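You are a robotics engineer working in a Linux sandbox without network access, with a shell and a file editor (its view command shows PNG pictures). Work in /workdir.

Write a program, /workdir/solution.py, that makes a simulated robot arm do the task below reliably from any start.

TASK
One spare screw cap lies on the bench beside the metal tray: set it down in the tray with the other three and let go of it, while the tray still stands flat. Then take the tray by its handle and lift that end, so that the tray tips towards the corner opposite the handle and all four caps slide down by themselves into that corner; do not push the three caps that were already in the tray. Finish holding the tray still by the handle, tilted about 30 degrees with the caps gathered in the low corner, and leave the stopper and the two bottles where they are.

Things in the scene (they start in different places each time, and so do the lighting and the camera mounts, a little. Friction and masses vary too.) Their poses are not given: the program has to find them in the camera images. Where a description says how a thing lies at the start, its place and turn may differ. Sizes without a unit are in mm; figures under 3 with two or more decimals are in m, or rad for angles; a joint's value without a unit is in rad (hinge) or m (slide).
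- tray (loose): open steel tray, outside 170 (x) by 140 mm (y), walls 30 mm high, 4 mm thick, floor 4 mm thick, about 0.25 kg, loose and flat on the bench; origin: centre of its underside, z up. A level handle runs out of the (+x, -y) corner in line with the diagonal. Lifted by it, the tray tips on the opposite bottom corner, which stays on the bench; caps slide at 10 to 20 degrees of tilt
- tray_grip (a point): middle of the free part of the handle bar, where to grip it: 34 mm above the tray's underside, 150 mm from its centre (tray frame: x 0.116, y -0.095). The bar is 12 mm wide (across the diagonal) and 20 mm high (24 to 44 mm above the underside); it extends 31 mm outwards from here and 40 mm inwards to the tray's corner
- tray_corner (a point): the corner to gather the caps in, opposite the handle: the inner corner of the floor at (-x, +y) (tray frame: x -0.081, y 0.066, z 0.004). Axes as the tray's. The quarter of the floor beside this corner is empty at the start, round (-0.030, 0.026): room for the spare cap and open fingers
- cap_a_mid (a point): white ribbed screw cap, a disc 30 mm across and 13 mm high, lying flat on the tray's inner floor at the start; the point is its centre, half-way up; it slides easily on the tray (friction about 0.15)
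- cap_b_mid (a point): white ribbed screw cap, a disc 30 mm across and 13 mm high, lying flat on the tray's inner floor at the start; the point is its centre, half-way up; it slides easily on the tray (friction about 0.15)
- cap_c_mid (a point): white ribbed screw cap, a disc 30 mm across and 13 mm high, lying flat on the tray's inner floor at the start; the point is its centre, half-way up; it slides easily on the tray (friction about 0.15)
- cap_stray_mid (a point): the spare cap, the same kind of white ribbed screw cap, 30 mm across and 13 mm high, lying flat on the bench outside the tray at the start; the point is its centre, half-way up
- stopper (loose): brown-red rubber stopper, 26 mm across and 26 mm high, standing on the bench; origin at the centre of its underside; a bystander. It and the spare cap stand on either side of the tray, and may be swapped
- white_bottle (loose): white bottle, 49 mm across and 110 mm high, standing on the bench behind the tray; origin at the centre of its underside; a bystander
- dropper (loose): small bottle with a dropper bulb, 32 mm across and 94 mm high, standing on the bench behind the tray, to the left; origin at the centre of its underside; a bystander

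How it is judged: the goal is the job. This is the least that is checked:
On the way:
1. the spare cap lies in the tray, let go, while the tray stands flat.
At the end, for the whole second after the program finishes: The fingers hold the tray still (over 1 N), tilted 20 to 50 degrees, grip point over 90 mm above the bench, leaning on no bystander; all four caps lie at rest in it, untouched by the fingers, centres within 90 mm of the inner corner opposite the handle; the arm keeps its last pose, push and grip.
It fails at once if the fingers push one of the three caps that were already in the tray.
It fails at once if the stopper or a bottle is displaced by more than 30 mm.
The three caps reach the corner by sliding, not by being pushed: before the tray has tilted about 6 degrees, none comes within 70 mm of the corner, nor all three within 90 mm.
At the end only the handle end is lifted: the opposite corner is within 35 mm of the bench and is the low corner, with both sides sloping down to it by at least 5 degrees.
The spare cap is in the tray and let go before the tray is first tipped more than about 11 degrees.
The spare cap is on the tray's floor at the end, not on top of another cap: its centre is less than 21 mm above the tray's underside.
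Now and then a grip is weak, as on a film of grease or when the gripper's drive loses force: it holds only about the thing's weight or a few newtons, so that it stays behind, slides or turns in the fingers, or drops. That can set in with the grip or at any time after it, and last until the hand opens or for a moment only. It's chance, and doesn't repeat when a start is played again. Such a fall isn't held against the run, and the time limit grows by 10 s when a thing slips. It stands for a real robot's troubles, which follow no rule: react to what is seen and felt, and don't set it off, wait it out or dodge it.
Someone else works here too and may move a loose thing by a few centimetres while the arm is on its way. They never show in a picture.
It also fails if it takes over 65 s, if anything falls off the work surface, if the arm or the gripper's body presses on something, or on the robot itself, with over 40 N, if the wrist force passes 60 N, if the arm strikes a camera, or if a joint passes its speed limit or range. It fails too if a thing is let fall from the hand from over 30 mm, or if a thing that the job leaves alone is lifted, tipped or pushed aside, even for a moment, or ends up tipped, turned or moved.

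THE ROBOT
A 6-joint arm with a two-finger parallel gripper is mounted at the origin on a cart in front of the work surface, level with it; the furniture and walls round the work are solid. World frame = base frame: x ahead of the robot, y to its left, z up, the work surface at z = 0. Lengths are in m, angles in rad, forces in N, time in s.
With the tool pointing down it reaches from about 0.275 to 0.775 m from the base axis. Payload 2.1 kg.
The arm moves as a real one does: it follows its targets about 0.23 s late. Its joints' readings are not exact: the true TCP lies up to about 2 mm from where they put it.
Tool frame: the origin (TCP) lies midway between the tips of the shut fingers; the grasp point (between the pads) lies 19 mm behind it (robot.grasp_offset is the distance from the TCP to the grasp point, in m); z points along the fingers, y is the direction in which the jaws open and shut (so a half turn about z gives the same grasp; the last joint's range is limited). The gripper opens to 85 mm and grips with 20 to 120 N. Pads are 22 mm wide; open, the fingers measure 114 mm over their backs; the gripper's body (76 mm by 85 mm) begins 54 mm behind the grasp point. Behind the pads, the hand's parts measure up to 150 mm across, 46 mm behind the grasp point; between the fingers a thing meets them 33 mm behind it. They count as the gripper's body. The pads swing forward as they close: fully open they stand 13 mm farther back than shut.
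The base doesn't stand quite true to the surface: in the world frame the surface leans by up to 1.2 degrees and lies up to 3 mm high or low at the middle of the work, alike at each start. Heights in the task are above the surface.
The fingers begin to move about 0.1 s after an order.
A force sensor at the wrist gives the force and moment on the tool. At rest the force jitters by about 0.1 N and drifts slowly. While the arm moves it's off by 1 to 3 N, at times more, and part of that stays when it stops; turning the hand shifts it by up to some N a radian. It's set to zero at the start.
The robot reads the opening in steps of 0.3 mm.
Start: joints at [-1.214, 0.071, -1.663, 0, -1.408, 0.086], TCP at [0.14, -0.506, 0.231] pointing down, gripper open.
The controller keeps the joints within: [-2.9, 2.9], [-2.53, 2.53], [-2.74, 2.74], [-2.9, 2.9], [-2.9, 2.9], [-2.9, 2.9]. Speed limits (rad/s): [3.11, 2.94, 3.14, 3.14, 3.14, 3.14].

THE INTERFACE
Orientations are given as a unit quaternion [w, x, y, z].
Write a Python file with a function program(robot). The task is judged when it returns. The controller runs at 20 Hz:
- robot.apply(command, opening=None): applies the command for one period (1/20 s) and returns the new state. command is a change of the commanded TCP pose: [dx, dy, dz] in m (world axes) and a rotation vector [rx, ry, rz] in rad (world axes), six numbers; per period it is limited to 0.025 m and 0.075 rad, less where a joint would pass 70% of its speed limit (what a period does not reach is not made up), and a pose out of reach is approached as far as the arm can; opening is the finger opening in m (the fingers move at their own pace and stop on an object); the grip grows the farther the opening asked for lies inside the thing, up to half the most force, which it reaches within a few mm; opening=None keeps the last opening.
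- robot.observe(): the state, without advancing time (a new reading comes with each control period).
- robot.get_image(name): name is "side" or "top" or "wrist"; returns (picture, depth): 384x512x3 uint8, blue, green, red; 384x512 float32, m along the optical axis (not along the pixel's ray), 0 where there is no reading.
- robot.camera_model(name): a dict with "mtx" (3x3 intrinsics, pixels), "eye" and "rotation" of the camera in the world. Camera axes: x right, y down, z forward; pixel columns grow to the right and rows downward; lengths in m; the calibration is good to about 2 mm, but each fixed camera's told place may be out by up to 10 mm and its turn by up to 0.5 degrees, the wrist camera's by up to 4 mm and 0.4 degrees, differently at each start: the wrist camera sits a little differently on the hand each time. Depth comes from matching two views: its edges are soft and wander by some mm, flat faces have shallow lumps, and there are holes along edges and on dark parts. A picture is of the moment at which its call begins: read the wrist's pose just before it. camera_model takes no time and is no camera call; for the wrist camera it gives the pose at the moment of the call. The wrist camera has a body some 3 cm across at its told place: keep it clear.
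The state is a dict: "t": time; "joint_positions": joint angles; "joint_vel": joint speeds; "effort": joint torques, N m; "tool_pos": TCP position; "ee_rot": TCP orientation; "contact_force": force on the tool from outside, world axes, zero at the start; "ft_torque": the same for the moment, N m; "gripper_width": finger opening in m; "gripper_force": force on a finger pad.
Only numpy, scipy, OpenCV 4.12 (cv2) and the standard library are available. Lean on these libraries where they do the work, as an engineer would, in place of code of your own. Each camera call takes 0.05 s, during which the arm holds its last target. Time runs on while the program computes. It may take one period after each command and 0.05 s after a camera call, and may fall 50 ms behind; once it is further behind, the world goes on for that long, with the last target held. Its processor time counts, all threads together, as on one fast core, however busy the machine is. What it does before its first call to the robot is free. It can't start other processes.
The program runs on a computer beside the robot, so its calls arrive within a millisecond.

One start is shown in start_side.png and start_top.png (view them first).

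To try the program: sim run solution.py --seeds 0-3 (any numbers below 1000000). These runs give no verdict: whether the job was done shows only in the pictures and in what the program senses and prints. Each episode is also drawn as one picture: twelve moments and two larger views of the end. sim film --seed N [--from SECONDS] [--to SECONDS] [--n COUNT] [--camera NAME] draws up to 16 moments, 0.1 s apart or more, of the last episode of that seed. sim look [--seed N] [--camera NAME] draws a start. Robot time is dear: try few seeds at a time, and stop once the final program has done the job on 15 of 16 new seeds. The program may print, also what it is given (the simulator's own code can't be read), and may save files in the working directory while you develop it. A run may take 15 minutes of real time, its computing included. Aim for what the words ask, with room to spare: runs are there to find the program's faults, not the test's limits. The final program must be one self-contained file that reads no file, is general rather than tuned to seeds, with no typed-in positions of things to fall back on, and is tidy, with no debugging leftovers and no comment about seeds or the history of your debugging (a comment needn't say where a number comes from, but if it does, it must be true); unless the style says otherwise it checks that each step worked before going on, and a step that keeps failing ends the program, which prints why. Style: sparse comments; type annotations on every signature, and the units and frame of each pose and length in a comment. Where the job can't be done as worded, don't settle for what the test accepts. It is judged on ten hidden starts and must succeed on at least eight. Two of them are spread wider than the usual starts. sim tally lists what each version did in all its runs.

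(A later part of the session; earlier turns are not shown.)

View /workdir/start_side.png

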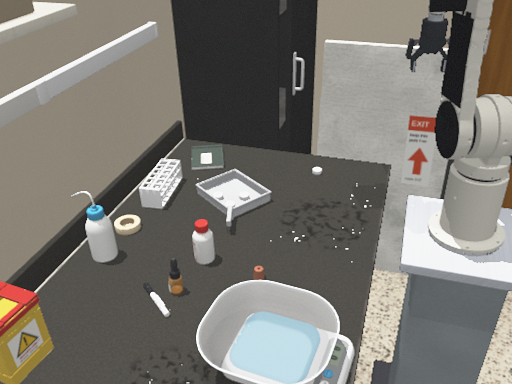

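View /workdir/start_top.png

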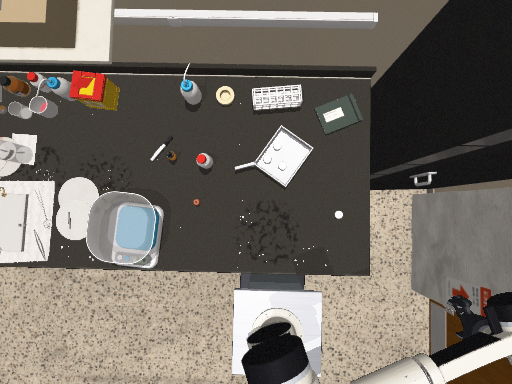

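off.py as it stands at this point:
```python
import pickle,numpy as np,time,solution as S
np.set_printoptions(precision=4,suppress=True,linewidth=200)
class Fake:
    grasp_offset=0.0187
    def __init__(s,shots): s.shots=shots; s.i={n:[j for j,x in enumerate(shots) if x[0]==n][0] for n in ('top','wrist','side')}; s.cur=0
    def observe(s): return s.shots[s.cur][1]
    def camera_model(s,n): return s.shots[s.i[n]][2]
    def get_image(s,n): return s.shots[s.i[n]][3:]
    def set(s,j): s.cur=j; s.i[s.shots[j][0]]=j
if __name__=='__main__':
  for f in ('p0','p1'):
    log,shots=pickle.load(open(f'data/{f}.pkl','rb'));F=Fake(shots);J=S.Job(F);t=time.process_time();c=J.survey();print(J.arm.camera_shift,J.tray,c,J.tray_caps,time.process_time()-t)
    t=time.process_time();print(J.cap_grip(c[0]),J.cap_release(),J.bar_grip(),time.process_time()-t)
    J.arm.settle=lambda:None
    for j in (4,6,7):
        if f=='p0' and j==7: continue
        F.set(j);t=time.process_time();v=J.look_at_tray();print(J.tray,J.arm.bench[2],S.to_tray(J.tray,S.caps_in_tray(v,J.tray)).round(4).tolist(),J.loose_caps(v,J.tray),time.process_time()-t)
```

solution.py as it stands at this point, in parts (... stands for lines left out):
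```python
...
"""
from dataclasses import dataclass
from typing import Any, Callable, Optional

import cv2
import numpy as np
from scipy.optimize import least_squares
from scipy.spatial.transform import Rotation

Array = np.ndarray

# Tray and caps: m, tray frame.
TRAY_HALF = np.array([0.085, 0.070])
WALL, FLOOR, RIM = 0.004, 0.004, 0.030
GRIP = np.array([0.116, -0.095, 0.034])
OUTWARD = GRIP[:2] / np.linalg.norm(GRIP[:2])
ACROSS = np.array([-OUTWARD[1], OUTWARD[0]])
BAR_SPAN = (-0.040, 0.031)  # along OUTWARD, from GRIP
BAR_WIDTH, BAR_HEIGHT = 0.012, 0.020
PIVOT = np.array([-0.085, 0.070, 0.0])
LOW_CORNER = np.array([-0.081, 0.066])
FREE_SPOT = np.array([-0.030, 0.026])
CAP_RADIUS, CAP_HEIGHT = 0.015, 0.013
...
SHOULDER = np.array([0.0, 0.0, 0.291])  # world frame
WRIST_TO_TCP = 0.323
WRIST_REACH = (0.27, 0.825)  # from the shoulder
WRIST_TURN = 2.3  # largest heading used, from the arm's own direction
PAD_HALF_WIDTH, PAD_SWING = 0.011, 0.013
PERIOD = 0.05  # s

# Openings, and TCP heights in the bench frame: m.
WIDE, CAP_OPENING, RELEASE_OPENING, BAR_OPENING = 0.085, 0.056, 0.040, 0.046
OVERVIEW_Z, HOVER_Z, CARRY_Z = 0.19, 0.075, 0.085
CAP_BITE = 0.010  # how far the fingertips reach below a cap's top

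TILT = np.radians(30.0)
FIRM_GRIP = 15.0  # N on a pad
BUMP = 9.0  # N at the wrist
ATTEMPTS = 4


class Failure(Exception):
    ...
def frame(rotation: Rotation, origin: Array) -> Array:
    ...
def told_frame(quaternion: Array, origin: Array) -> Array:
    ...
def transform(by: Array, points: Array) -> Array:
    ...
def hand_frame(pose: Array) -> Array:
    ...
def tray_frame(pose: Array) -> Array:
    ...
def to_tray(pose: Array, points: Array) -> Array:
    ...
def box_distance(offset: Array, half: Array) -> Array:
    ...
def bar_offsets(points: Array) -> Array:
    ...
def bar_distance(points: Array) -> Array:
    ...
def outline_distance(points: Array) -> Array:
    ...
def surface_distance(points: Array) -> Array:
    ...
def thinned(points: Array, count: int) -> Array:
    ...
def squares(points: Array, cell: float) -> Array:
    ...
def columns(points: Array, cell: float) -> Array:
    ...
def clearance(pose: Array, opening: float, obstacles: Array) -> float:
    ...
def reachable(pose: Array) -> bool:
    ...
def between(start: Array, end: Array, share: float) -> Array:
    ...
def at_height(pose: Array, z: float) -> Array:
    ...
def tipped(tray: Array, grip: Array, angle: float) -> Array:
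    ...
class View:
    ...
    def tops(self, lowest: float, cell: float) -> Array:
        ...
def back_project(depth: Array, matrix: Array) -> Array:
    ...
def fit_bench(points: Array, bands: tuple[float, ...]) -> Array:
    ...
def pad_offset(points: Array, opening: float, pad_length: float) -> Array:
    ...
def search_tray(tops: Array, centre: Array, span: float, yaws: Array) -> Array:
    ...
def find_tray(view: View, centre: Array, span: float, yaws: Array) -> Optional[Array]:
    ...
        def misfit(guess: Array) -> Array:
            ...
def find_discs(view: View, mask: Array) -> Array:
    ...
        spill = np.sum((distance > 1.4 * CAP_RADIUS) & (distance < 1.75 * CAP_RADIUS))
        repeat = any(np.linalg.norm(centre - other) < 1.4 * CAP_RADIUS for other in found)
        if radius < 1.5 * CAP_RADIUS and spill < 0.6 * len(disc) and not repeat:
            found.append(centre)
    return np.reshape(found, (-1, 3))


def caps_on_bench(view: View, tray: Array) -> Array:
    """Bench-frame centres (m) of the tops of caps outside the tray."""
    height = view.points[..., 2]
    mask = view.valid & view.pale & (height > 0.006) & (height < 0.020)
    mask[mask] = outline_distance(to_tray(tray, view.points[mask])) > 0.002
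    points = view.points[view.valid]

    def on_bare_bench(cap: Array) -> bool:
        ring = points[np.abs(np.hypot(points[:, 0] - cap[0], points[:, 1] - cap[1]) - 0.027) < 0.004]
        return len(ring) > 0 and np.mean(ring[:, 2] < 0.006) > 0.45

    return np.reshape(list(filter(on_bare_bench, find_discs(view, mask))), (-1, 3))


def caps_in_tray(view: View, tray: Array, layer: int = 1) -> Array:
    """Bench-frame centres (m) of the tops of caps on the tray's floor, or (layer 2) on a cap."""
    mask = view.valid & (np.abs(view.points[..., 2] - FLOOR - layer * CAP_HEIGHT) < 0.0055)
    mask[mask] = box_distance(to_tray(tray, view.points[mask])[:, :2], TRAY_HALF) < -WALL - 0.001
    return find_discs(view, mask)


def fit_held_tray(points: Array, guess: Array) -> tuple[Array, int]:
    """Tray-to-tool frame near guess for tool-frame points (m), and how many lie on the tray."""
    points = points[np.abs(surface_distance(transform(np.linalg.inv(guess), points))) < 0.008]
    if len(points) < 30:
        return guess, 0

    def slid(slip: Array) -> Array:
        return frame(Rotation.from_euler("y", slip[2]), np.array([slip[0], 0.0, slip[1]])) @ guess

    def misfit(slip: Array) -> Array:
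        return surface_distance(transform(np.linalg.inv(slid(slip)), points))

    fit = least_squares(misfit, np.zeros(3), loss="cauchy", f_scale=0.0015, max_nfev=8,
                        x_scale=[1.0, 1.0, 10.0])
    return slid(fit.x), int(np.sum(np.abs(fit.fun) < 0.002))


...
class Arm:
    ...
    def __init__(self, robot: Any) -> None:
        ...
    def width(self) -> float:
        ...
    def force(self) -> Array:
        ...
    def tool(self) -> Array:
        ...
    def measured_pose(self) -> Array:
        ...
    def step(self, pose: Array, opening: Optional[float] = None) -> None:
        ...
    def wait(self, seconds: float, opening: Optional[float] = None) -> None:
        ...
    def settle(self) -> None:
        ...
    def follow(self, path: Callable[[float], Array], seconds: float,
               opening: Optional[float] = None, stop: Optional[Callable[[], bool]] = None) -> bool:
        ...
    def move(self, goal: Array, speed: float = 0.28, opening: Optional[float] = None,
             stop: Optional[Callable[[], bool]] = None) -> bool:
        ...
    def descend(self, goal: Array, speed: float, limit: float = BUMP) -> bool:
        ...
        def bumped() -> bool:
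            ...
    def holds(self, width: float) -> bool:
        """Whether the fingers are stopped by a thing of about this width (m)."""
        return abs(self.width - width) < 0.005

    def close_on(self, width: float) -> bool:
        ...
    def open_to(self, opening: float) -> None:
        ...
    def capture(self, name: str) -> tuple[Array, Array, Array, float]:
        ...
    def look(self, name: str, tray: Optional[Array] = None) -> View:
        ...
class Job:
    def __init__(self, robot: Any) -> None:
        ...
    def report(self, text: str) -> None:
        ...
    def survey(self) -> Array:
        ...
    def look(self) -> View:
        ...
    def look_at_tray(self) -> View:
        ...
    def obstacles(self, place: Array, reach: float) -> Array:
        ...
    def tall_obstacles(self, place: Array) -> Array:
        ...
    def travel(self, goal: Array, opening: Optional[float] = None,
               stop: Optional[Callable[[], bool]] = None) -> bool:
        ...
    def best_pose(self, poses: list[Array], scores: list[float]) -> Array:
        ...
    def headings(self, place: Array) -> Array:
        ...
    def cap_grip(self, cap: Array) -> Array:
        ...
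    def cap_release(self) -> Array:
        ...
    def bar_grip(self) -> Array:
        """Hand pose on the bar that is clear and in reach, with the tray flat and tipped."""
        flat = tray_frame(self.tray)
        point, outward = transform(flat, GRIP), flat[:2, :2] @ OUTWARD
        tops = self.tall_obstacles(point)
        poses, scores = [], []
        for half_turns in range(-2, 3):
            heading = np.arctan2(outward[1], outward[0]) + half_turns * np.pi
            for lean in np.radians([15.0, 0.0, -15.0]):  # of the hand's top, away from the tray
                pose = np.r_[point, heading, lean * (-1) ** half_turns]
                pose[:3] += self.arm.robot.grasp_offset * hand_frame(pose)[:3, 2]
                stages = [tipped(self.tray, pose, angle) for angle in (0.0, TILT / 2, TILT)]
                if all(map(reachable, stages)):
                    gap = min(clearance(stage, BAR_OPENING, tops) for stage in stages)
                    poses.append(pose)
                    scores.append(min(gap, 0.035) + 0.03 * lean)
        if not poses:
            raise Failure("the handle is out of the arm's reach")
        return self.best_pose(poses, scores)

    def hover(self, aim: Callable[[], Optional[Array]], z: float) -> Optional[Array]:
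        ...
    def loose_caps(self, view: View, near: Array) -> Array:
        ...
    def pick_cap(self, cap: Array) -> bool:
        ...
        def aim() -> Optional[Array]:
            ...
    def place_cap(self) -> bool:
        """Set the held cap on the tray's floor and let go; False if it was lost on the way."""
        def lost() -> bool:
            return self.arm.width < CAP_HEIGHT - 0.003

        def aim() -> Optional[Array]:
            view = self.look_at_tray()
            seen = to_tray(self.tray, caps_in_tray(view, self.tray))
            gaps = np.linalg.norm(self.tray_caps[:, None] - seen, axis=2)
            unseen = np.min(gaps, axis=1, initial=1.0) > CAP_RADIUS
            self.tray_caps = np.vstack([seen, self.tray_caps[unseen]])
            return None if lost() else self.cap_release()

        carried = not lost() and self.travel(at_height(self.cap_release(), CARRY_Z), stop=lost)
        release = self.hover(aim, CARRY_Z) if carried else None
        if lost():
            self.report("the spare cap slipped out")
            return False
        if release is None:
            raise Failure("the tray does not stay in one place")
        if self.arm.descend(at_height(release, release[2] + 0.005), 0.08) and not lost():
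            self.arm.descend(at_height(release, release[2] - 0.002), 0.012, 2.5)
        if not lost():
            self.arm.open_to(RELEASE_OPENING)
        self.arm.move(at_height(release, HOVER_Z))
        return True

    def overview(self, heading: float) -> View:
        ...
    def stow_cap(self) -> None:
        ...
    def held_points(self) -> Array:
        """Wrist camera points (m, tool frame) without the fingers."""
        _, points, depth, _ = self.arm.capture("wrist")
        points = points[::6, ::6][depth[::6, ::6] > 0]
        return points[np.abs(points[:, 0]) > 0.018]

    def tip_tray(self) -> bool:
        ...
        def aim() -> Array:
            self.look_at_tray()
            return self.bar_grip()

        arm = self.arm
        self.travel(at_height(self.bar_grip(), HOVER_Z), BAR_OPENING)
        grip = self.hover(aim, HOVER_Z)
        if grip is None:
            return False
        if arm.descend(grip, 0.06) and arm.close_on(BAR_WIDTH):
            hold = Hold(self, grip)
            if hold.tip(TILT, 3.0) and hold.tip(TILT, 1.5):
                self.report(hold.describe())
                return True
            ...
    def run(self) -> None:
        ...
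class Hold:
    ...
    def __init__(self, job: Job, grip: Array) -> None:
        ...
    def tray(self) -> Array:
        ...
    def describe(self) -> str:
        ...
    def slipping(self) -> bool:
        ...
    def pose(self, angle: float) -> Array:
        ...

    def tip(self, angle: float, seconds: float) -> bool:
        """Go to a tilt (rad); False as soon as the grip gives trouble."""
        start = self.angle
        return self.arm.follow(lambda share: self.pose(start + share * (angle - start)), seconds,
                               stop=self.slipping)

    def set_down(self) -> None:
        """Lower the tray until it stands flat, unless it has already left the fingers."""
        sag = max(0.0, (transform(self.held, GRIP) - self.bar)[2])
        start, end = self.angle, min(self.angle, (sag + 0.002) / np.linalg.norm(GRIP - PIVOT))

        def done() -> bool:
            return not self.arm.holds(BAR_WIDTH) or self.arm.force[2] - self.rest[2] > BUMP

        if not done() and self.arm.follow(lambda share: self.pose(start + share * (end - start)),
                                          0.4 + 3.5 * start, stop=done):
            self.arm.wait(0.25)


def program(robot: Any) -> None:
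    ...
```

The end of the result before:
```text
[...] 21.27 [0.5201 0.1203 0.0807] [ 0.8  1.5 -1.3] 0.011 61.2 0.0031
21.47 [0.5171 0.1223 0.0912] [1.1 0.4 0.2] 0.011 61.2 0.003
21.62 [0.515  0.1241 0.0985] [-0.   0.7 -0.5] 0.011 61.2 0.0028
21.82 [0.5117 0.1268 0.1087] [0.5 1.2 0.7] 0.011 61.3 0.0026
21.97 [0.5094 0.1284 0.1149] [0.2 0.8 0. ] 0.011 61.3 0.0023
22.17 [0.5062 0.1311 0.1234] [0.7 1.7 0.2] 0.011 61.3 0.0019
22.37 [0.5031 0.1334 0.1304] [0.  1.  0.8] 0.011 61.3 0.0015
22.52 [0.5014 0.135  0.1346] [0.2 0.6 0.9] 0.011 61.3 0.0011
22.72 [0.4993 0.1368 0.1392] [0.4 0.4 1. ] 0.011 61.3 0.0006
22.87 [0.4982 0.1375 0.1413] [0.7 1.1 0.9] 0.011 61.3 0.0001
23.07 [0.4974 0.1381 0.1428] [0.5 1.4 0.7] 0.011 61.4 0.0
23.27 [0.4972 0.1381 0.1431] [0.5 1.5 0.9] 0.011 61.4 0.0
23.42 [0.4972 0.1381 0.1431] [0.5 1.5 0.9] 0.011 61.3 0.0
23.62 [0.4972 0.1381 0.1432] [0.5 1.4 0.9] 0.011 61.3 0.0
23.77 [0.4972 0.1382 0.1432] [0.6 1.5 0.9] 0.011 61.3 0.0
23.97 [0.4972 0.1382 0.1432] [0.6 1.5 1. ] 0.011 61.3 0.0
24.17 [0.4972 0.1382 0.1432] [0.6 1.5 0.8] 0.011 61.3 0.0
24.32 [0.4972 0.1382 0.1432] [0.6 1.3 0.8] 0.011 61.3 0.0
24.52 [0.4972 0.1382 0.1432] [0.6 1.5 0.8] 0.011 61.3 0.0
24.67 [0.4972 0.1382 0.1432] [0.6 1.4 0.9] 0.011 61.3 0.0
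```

```bash
cd /workdir; cat > o2.py <<'E'
from off import *
import cv2,glob
rows=[]
for f in sorted(glob.glob('data/r*.pkl')):
    log,shots=pickle.load(open(f,'rb'));F=Fake(shots);J=S.Job(F);c=J.survey();v=J.arm.look('top')
    for cap in c:
        d=np.linalg.norm(v.points[...,:2]-cap[:2],axis=2);ring=v.valid&(abs(d-0.027)<0.004)
        print(f,cap,np.percentile(v.points[ring][:,2],[30,50]),v.pale[ring].mean(),v.pale[d<0.012].mean())
    row=[]
    for j in (-2,-1):
        F.set(len(shots)+j);v=J.arm.look(shots[j][0],J.tray)
        d=np.linalg.norm(v.points[...,:2]-J.tray[:2],axis=2);d[~v.valid]=9
        m=shots[j][2];p=S.transform(np.linalg.inv(S.told_frame(m['rotation'],m['eye'])),np.r_[J.tray[:2],0.05]);u=(m['mtx']@p/p[2])[:2].astype(int)
        sl=np.s_[u[1]-50:u[1]+50,u[0]-50:u[0]+50]
        h=cv2.applyColorMap(np.clip(v.points[...,2][sl]/0.12*255,0,255).astype('u1'),cv2.COLORMAP_TURBO)
        row+=[cv2.resize(x,None,fx=4,fy=4,interpolation=0) for x in (shots[j][3][sl],h)]
    rows.append(np.hstack(row))
cv2.imwrite('m.png',np.vstack(rows))
E
python3 o2.py
```

View /workdir/m.png

```text
data/r46277.pkl [0.5071 0.2621 0.0115] [-0.0019 -0.0007] 0.0 1.0
data/r46277.pkl [ 0.7524 -0.1672  0.0124] [0.0021 0.0062] 0.45454545454545453 1.0
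data/r47285.pkl [0.5042 0.3613 0.0108] [-0.0011  0.0002] 0.0 1.0
data/r47285.pkl [ 0.7438 -0.1552  0.0105] [0.0015 0.0054] 0.49523809523809526 1.0
```

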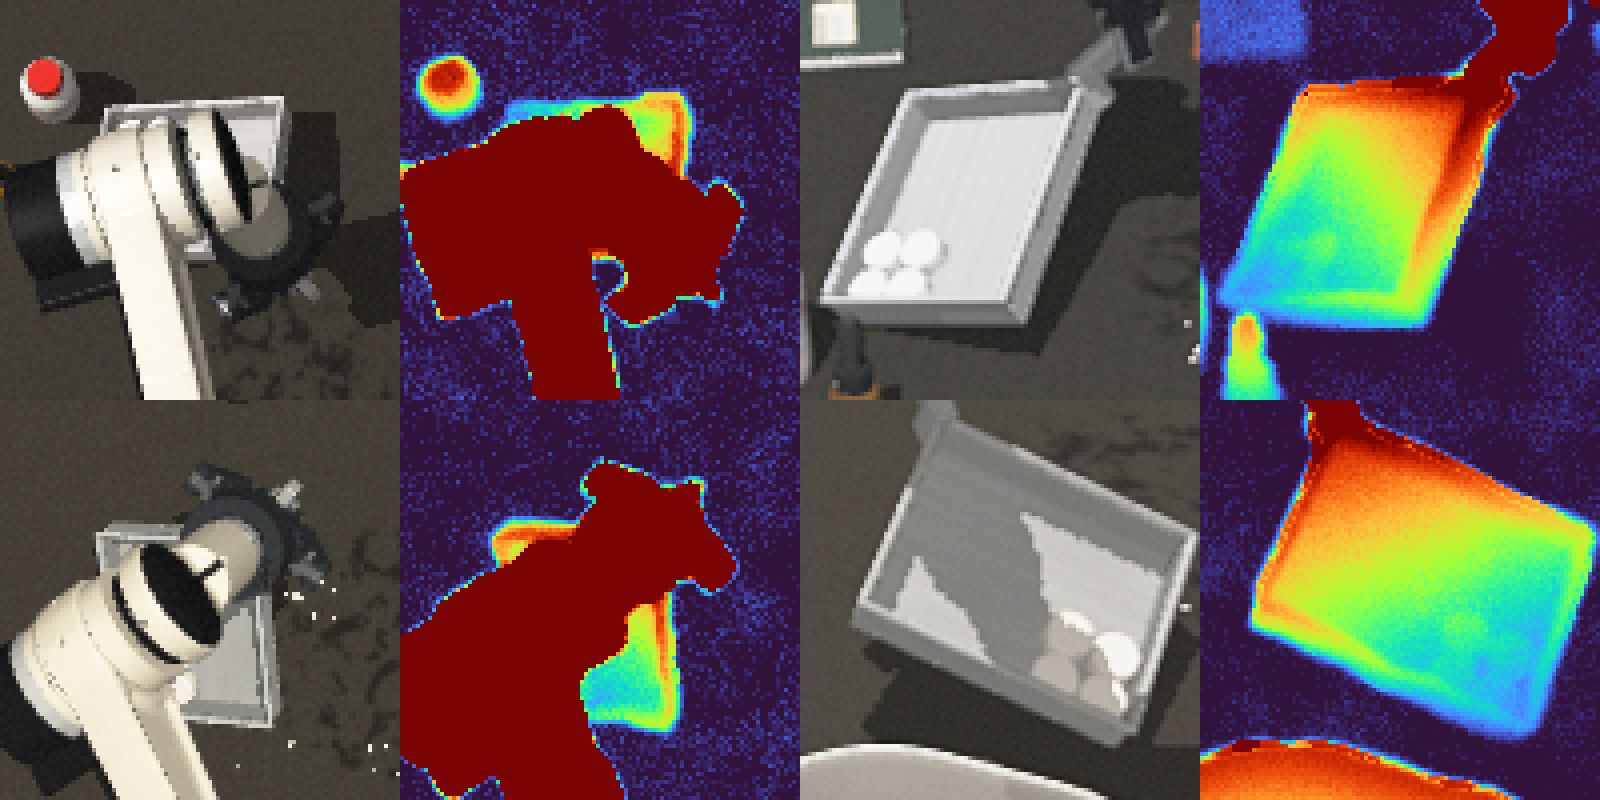

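```bash
cd /workdir; python3 - <<'E'
s=open('solution.py').read()
def rep(a,b):
    global s
    assert s.count(a)==1,a
    s=s.replace(a,b)
a=s.index("def caps_on_bench"); b=s.index("def caps_in_tray")
s=s[:a]+'''def caps_on_bench(view: View, tray: Array) -> Array:
    """Bench-frame centres (m) of the tops of caps outside the tray."""
    height = view.points[..., 2]
    pale = view.valid & view.pale & (height < 0.040)
    pale[pale] = outline_distance(to_tray(tray, view.points[pale])) > 0.005

    def stands_alone(cap: Array) -> bool:
        distance = np.hypot(view.points[..., 0] - cap[0], view.points[..., 1] - cap[1])
        ring = view.valid & (np.abs(distance - 1.8 * CAP_RADIUS) < 0.004)
        return ring.any() and np.mean((pale & (height > 0.003))[ring]) < 0.2

    discs = find_discs(view, pale & (height > 0.006) & (height < 0.020))
    return np.reshape(list(filter(stands_alone, discs)), (-1, 3))


'''+s[b:]
rep('''def fit_held_tray(''','''def caps_left_behind(view: View, tray: Array) -> bool:
    """Whether a fixed camera shows a cap away from the low corner; tray is tray-to-bench."""
    points = transform(np.linalg.inv(tray), view.points[view.valid])
    points = points[(box_distance(points[:, :2], TRAY_HALF) < 0.03) & (np.abs(points[:, 2]) < 0.06)]
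    if len(points) < 300:
        return False
    steps = np.arange(-0.024, 0.025, 0.003)  # the camera's told place is rough
    shifts = np.array([[x, y, 0.0] for x in steps for y in steps]) @ tray[:3, :3]
    misfit = np.abs(surface_distance(thinned(points, 400) + shifts[:, None]))
    points = points + shifts[np.argmin(np.minimum(misfit, 0.006).sum(1))]
    points = points[box_distance(points[:, :2], TRAY_HALF) < -WALL]
    spots = np.mgrid[-0.066:0.067:0.004, -0.051:0.052:0.004].reshape(2, -1).T
    spots = spots[np.linalg.norm(spots - LOW_CORNER, axis=1) > 0.088]
    under = cdist(spots, points[:, :2]) < 0.8 * CAP_RADIUS
    cap_high = np.abs(points[:, 2] - FLOOR - CAP_HEIGHT + 0.001) < 0.004
    return bool(np.any((under & cap_high).sum(1) > np.maximum(0.75 * under.sum(1), 15)))


def fit_held_tray(''')
rep("from scipy.spatial.transform","from scipy.spatial.distance import cdist\nfrom scipy.spatial.transform")
rep('''        return surface_distance(transform(np.linalg.inv(slid(slip)), points))
''','''        return np.r_[surface_distance(transform(np.linalg.inv(slid(slip)), points)), 0.02 * slip[2]]
''')
rep('''        points = points[::6, ::6][depth[::6, ::6] > 0]
        return points[np.abs(points[:, 0]) > 0.018]''','''        points = points[::6, ::6][depth[::6, ::6] > 0]
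        between_pads = (np.abs(points[:, 1]) < 0.003) & (points[:, 2] > -0.037)
        return points[between_pads | (np.abs(points[:, 0]) > 0.018)]''')
rep("min(gap, 0.035) + 0.03 * lean)","min(gap, 0.035) + 0.03 * lean + 0.012 * (half_turns % 2))")
rep('''"""Hand pose on the bar that is clear and in reach, with the tray flat and tipped."""''','''"""Hand pose on the bar, clear and in reach all the way; best with the camera over the tray."""''')
rep("for angle in (0.0, TILT / 2, TILT)]","for angle in (0.0, TILT / 2, STEEP_TILT)]")
rep("TILT = np.radians(30.0)","TILT, STEEP_TILT = np.radians([30.0, 38.0])")
rep('''release[2] + 0.005), 0.08) and not lost():
            self.arm.descend(at_height(release, release[2] - 0.002), 0.012, 2.5)''','''release[2] + 0.002), 0.07) and not lost():
            self.arm.descend(at_height(release, release[2] - 0.002), 0.003, 2.0)''')
rep("abs(self.width - width) < 0.005","abs(self.width - width) < 0.006")
rep('''            if hold.tip(TILT, 3.0) and hold.tip(TILT, 1.5):
                self.report(hold.describe())
                return True''','''            if hold.gather():
                self.report(hold.describe())
                return True''')
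rep('''    def set_down(self)''','''    def gather(self) -> bool:
        """Tip the tray, more steeply for a moment if a cap lingers; False if the grip fails."""
        if not self.tip(TILT, 3.0):
            return False
        for _ in range(2):
            if not self.tip(TILT, 1.0):
                return False
            if not self.cap_lingers():
                return self.tip(TILT, 0.3)
            self.job.report("a cap has not reached the low corner")
            if not (self.tip(STEEP_TILT, 0.8) and self.tip(STEEP_TILT, 0.6) and self.tip(TILT, 0.8)):
                return False
        if self.tip(TILT, 1.0) and self.cap_lingers():
            raise Failure("a cap does not slide into the low corner")
        return not self.trouble

    def cap_lingers(self) -> bool:
        return any(caps_left_behind(self.arm.look(name, self.job.tray), self.tray())
                   for name in ("side", "top"))

    def set_down(self)''')
open('solution.py','w').write(s)
E
cat > o3.py <<'E'
from off import *
import glob,inspect,sys
src=inspect.getsource(S.caps_left_behind).replace("return bool(np.any((under & cap_high).sum(1) > np.maximum(0.75 * under.sum(1), 15)))","f=(under & cap_high).sum(1)/np.maximum(under.sum(1),20);return round(f.max(),2),spots[f.argmax()],shifts[np.argmin(np.minimum(misfit, 0.006).sum(1))]")
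exec(src,S.__dict__)
for f in sorted(glob.glob('data/[pr]*.pkl')):
    log,shots=pickle.load(open(f,'rb'));F=Fake(shots);J=S.Job(F);c=J.survey();print(f,c.round(3).tolist())
    J.arm.settle=lambda:None
    if '/p' in f:
        F.set(4);J.look_at_tray()
        for n in('top','side'): print(' flat',n,S.caps_left_behind(J.arm.look(n,J.tray),S.tray_frame(J.tray)))
    else:
        W=[j for j,x in enumerate(shots) if x[0]=='wrist' and x[1]['gripper_width']>0.04]
        for j in W[-2:]: F.set(j);J.look_at_tray()
        F.set(len(shots)-1);J.arm.state=F.observe()
        g=[x[1] for x in shots[W[-1]+1:]][0]
        T=np.linalg.inv(J.arm.bench)@J.arm.tool()@np.linalg.inv(S.told_frame(g['ee_rot'],g['tool_pos']))@J.arm.bench@S.tray_frame(J.tray)
        for j in(-2,-1):
            F.set(len(shots)+j);t=time.process_time();print(' end',shots[j][0],S.caps_left_behind(J.arm.look(shots[j][0],J.tray),T),round(time.process_time()-t,3))
E
OMP_NUM_THREADS=1 python3 o3.py
```

```text
data/p0.pkl [[0.508, 0.262, 0.011]]
 flat top (np.float64(0.79), array([-0.046, -0.035]), array([ 0.0036, -0.0056,  0.    ]))
 flat side (np.float64(1.0), array([0.002, 0.025]), array([ 0.0132, -0.0107,  0.    ]))
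data/p1.pkl [[0.505, 0.362, 0.009]]
 flat top (np.float64(0.82), array([0.022, 0.021]), array([ 0.0091, -0.012 ,  0.    ]))
 flat side (np.float64(1.0), array([0.022, 0.017]), array([0.003, 0.003, 0.   ]))
data/r46277.pkl [[0.507, 0.262, 0.011]]
 end top (np.float64(0.2), array([0.054, 0.033]), array([ 0.0058, -0.0074, -0.0053])) 0.042
 end side (np.float64(0.45), array([ 0.002, -0.051]), array([ 0.0115, -0.0092, -0.0085])) 0.042
data/r47285.pkl [[0.504, 0.361, 0.011]]
 end top (np.float64(0.12), array([0.066, 0.049]), array([ 0.0074, -0.0135, -0.0083])) 0.05
 end side (np.float64(0.12), array([0.066, 0.049]), array([ 0.0057,  0.0033, -0.0013])) 0.05
```

```bash
cd /workdir; sim run dev.py --seeds 3-8 | cut -c1-230
```

```text
seed 3: ran (4.41 s, 0.06 s of it while the program computed)
  peaks (forces smoothed over 0.04 s; joint_speed as a share of its limit): {'wrist_N': 0.69, 'joint_speed': 0.25}; upsets: ['cap_stray was moved 25 mm at 1.5 s']
  printed:
        survey (array([ 0.5991, -0.0007,  4.1815]), [], [], array([-0.001 , -0.0011,  0.0017]))
        look_at_tray (2.96, array([0.6003, 0.0105, 4.1819]), array([-0.0046,  0.0193,  0.9998,  0.0023]))
    Traceback (most recent call last):
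      File "/workdir/dev.py", line 27, in program
        job=m.Job(r); job.run()
                      ~~~~~~~^^
      File "solution.py", line 752, in run
        self.stow_cap()
        ~~~~~~~~~~~~~^^
      File "solution.py", line 702, in stow_cap
        raise Failure("no spare cap is to be seen")
    sol.Failure: no spare cap is to be seen
    saved 47753
seed 4: ran (25.33 s, 0.13 s of it while the program computed)
  peaks (forces smoothed over 0.04 s; joint_speed as a share of its limit): {'wrist_N': 14.93, 'joint_speed': 0.41}
  printed:
        survey (array([ 0.6191, -0.0202,  4.98  ]), array([[ 0.4726, -0.2654,  0.012 ]]), [], array([-0.0011, -0.0009, -0.0035]))
        look_at_tray (3.03, array([ 0.6299, -0.0231,  4.9918]), array([-0.0045,  0.0176,  0.9998,  0.0013]))
        loose_caps (4.58, [[0.4852, -0.271, 0.0128]], array([-0.0046,  0.0167,  0.9998,  0.0017]))
        loose_caps (5.48, [[0.4859, -0.2712, 0.0128]], array([-0.0046,  0.0168,  0.9998,  0.0018]))
        descend (7.28, True, array([ 0.4859, -0.2712,  0.003 , -0.0326,  0.    ]), array([ 1.7428, -0.5029,  0.1489]))
        look_at_tray (9.83, array([ 0.631 , -0.0231,  4.9922]), array([-0.0045,  0.0176,  0.9998,  0.0015]))
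        descend (11.73, True, array([ 0.65  ,  0.0052,  0.009 , -0.0326,  0.    ]), array([ 1.5844, -0.298 , -0.1445]))
        descend (12.53, False, array([ 0.65  ,  0.0052,  0.0089, -0.0326,  0.    ]), array([ 0.8291, -0.6475,  5.4222]))
        look_at_tray (15.08, array([ 0.6294, -0.023 ,  4.9902]), array([-0.0047,  0.0145,  0.9999,  0.0014]))
     15.1 s: four caps lie on the tray's floor
        look_at_tray (16.38, array([ 0.6281, -0.0254,  4.9897]), array([-0.0038,  0.0137,  0.9999,  0.0008]))
        descend (18.13, True, array([ 0.5704, -0.1586,  0.0159,  1.1619, -0.2618]), array([2.3421, 0.4317, 0.2423]))
     23.9 s: tray tipped 29.9 degrees, grip point 159 mm and low corner -0 mm above the bench
    saved 47584
seed 5: ran (41.09 s, 0.09 s of it while the program computed)
  peaks (forces smoothed over 0.04 s; joint_speed as a share of its limit): {'wrist_N': 16.32, 'joint_speed': 0.48}
  printed:
        survey (array([0.6384, 0.0215, 5.5801]), array([[0.4636, 0.1872, 0.0102]]), [], array([-0.0032, -0.0019, -0.002 ]))
        look_at_tray (3.54, array([0.6414, 0.0224, 5.5935]), array([-0.0021,  0.0156,  0.9999, -0.0001]))
        loose_caps (4.99, [[0.466, 0.1879, 0.0128]], array([-0.0022,  0.0162,  0.9999,  0.0003]))
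        loose_caps (5.94, [[0.4664, 0.1876, 0.0128]], array([-0.0026,  0.0161,  0.9999,  0.0005]))
        descend (7.74, True, array([0.4664, 0.1876, 0.003 , 0.0337, 0.    ]), array([-0.6915, -1.0581, -0.1242]))
        look_at_tray (10.74, array([0.641 , 0.0243, 5.5909]), array([-0.0021,  0.0163,  0.9999, -0.0001]))
        descend (12.59, True, array([0.6397, 0.0697, 0.009 , 1.3427, 0.    ]), array([ 0.2284, -2.1031, -0.0896]))
        descend (13.39, False, array([0.6397, 0.0697, 0.0089, 1.3427, 0.    ]), array([-0.5369, -2.3863,  5.3889]))
        look_at_tray (15.24, array([0.6405, 0.0232, 5.5915]), array([-0.0019,  0.016 ,  0.9999, -0.0003]))
     15.2 s: four caps lie on the tray's floor
        look_at_tray (16.59, array([0.641 , 0.0203, 5.591 ]), array([-0.0027,  0.0156,  0.9999,  0.0002]))
        descend (18.34, True, array([ 0.6687, -0.1221,  0.0159,  1.7632, -0.2618]), array([ 0.5512, -2.5288, -0.1264]))
     20.0 s: the handle slid in the fingers
        look_at_tray (22.49, array([0.641 , 0.0202, 5.5931]), array([-0.0029,  0.0156,  0.9999,  0.0003]))
        descend (24.24, True, array([ 0.669 , -0.1221,  0.0159,  1.7653, -0.2618]), array([ 0.5907, -2.5322, -0.2726]))
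     25.9 s: the handle slid in the fingers
        look_at_tray (28.39, array([0.6412, 0.0203, 5.5946]), array([-0.0027,  0.0154,  0.9999,  0.0002]))
        descend (30.14, True, array([ 0.6694, -0.122 ,  0.0159,  1.7668, -0.2618]), array([ 0.7333, -2.5752, -0.2817]))
     31.8 s: the handle slid in the fingers
        look_at_tray (34.29, array([0.6412, 0.0204, 5.5959]), array([-0.0028,  0.0157,  0.9999,  0.0003]))
        descend (36.04, True, array([ 0.6697, -0.1219,  0.0159,  1.7681, -0.2618]), array([ 0.8125, -2.2397, -0.4589]))
     37.7 s: the handle slid in the fingers
    Traceback (most recent call last):
      File "/workdir/dev.py", line 27, in program
        job=m.Job(r); job.run()
                      ~~~~~~~^^
      File "solution.py", line 754, in run
        raise Failure("the tray could not be held tipped")
    sol.Failure: the tray could not be held tipped
    saved 45165
seed 6: ran (27.72 s, 0.12 s of it while the program computed)
  peaks (forces smoothed over 0.04 s; joint_speed as a share of its limit): {'wrist_N': 16.75, 'joint_speed': 0.52}
  printed:
        survey (array([0.5041, 0.0772, 2.6489]), array([[0.4223, 0.2785, 0.0126]]), [], array([-0.0006, -0.0022,  0.0027]))
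        look_at_tray (3.07, array([0.5054, 0.0826, 2.6392]), array([-0.005 ,  0.0186,  0.9998,  0.0017]))
        loose_caps (5.17, [[0.4247, 0.2846, 0.0127]], array([-0.0013,  0.0201,  0.9998, -0.0009]))
        loose_caps (6.07, [[0.4248, 0.2842, 0.0128]], array([-0.0014,  0.0199,  0.9998, -0.0009]))
        descend (7.87, True, array([ 0.4248,  0.2842,  0.003 , -1.1571,  0.    ]), array([-0.2441,  0.122 ,  0.4243]))
        look_at_tray (11.42, array([0.5055, 0.0821, 2.6387]), array([-0.0059,  0.0168,  0.9998,  0.0023]))
        descend (13.27, True, array([0.5122, 0.0488, 0.009 , 0.6755, 0.    ]), array([-2.2112, -1.4437, -0.1394]))
        descend (14.12, False, array([0.5122, 0.0488, 0.0088, 0.6755, 0.    ]), array([-3.5447, -1.7474,  9.1155]))
        look_at_tray (17.37, array([0.5057, 0.0817, 2.6403]), array([-0.001 ,  0.0192,  0.9998, -0.0004]))
     17.4 s: four caps lie on the tray's floor
        look_at_tray (18.72, array([0.5046, 0.0844, 2.6401]), array([-0.0022,  0.0196,  0.9998, -0.0004]))
        descend (20.47, True, array([ 0.4503,  0.2189,  0.0159, -1.1877, -0.2618]), array([-0.1092,  0.0765,  0.1136]))
     26.3 s: tray tipped 29.9 degrees, grip point 159 mm and low corner -0 mm above the bench
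    saved 45768
seed 7: ran (4.68 s, 0.07 s of it while the program computed)
  peaks (forces smoothed over 0.04 s; joint_speed as a share of its limit): {'wrist_N': 0.62, 'joint_speed': 0.27}
  printed:
        survey (array([0.5395, 0.1225, 1.2723]), [], [], array([-0.0006,  0.0002,  0.001 ]))
        look_at_tray (3.23, array([0.5385, 0.1238, 1.2723]), array([-0.0064,  0.0147,  0.9999,  0.0029]))
    Traceback (most recent call last):
      File "/workdir/dev.py", line 27, in program
        job=m.Job(r); job.run()
                      ~~~~~~~^^
      File "solution.py", line 752, in run
        self.stow_cap()
        ~~~~~~~~~~~~~^^
      File "solution.py", line 702, in stow_cap
        raise Failure("no spare cap is to be seen")
    sol.Failure: no spare cap is to be seen
    saved 47315
seed 8: ran (4.5 s, 0.1 s of it while the program computed)
  peaks (forces smoothed over 0.04 s; joint_speed as a share of its limit): {'wrist_N': 0.69, 'joint_speed': 0.24}
  printed:
        survey (array([ 0.6337, -0.0425,  2.8778]), [], [], array([0.0002, 0.0006, 0.0008]))
        look_at_tray (3.05, array([ 0.6344, -0.0364,  2.8721]), array([-0.0038,  0.0126,  0.9999,  0.0014]))
    Traceback (most recent call last):
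      File "/workdir/dev.py", line 27, in program
        job=m.Job(r); job.run()
                      ~~~~~~~^^
      File "solution.py", line 752, in run
        self.stow_cap()
        ~~~~~~~~~~~~~^^
      File "solution.py", line 702, in stow_cap
        raise Failure("no spare cap is to be seen")
    sol.Failure: no spare cap is to be seen
    saved 45041
seed 3 drawn, picture: /workdir/pics/film_10_3.png
seed 4 drawn, picture: /workdir/pics/film_10_4.png
seed 5 drawn, picture: /workdir/pics/film_10_5.png
seed 6 drawn, picture: /workdir/pics/film_10_6.png
seed 7 drawn, picture: /workdir/pics/film_10_7.png
seed 8 drawn, picture: /workdir/pics/film_10_8.png
6 run
```

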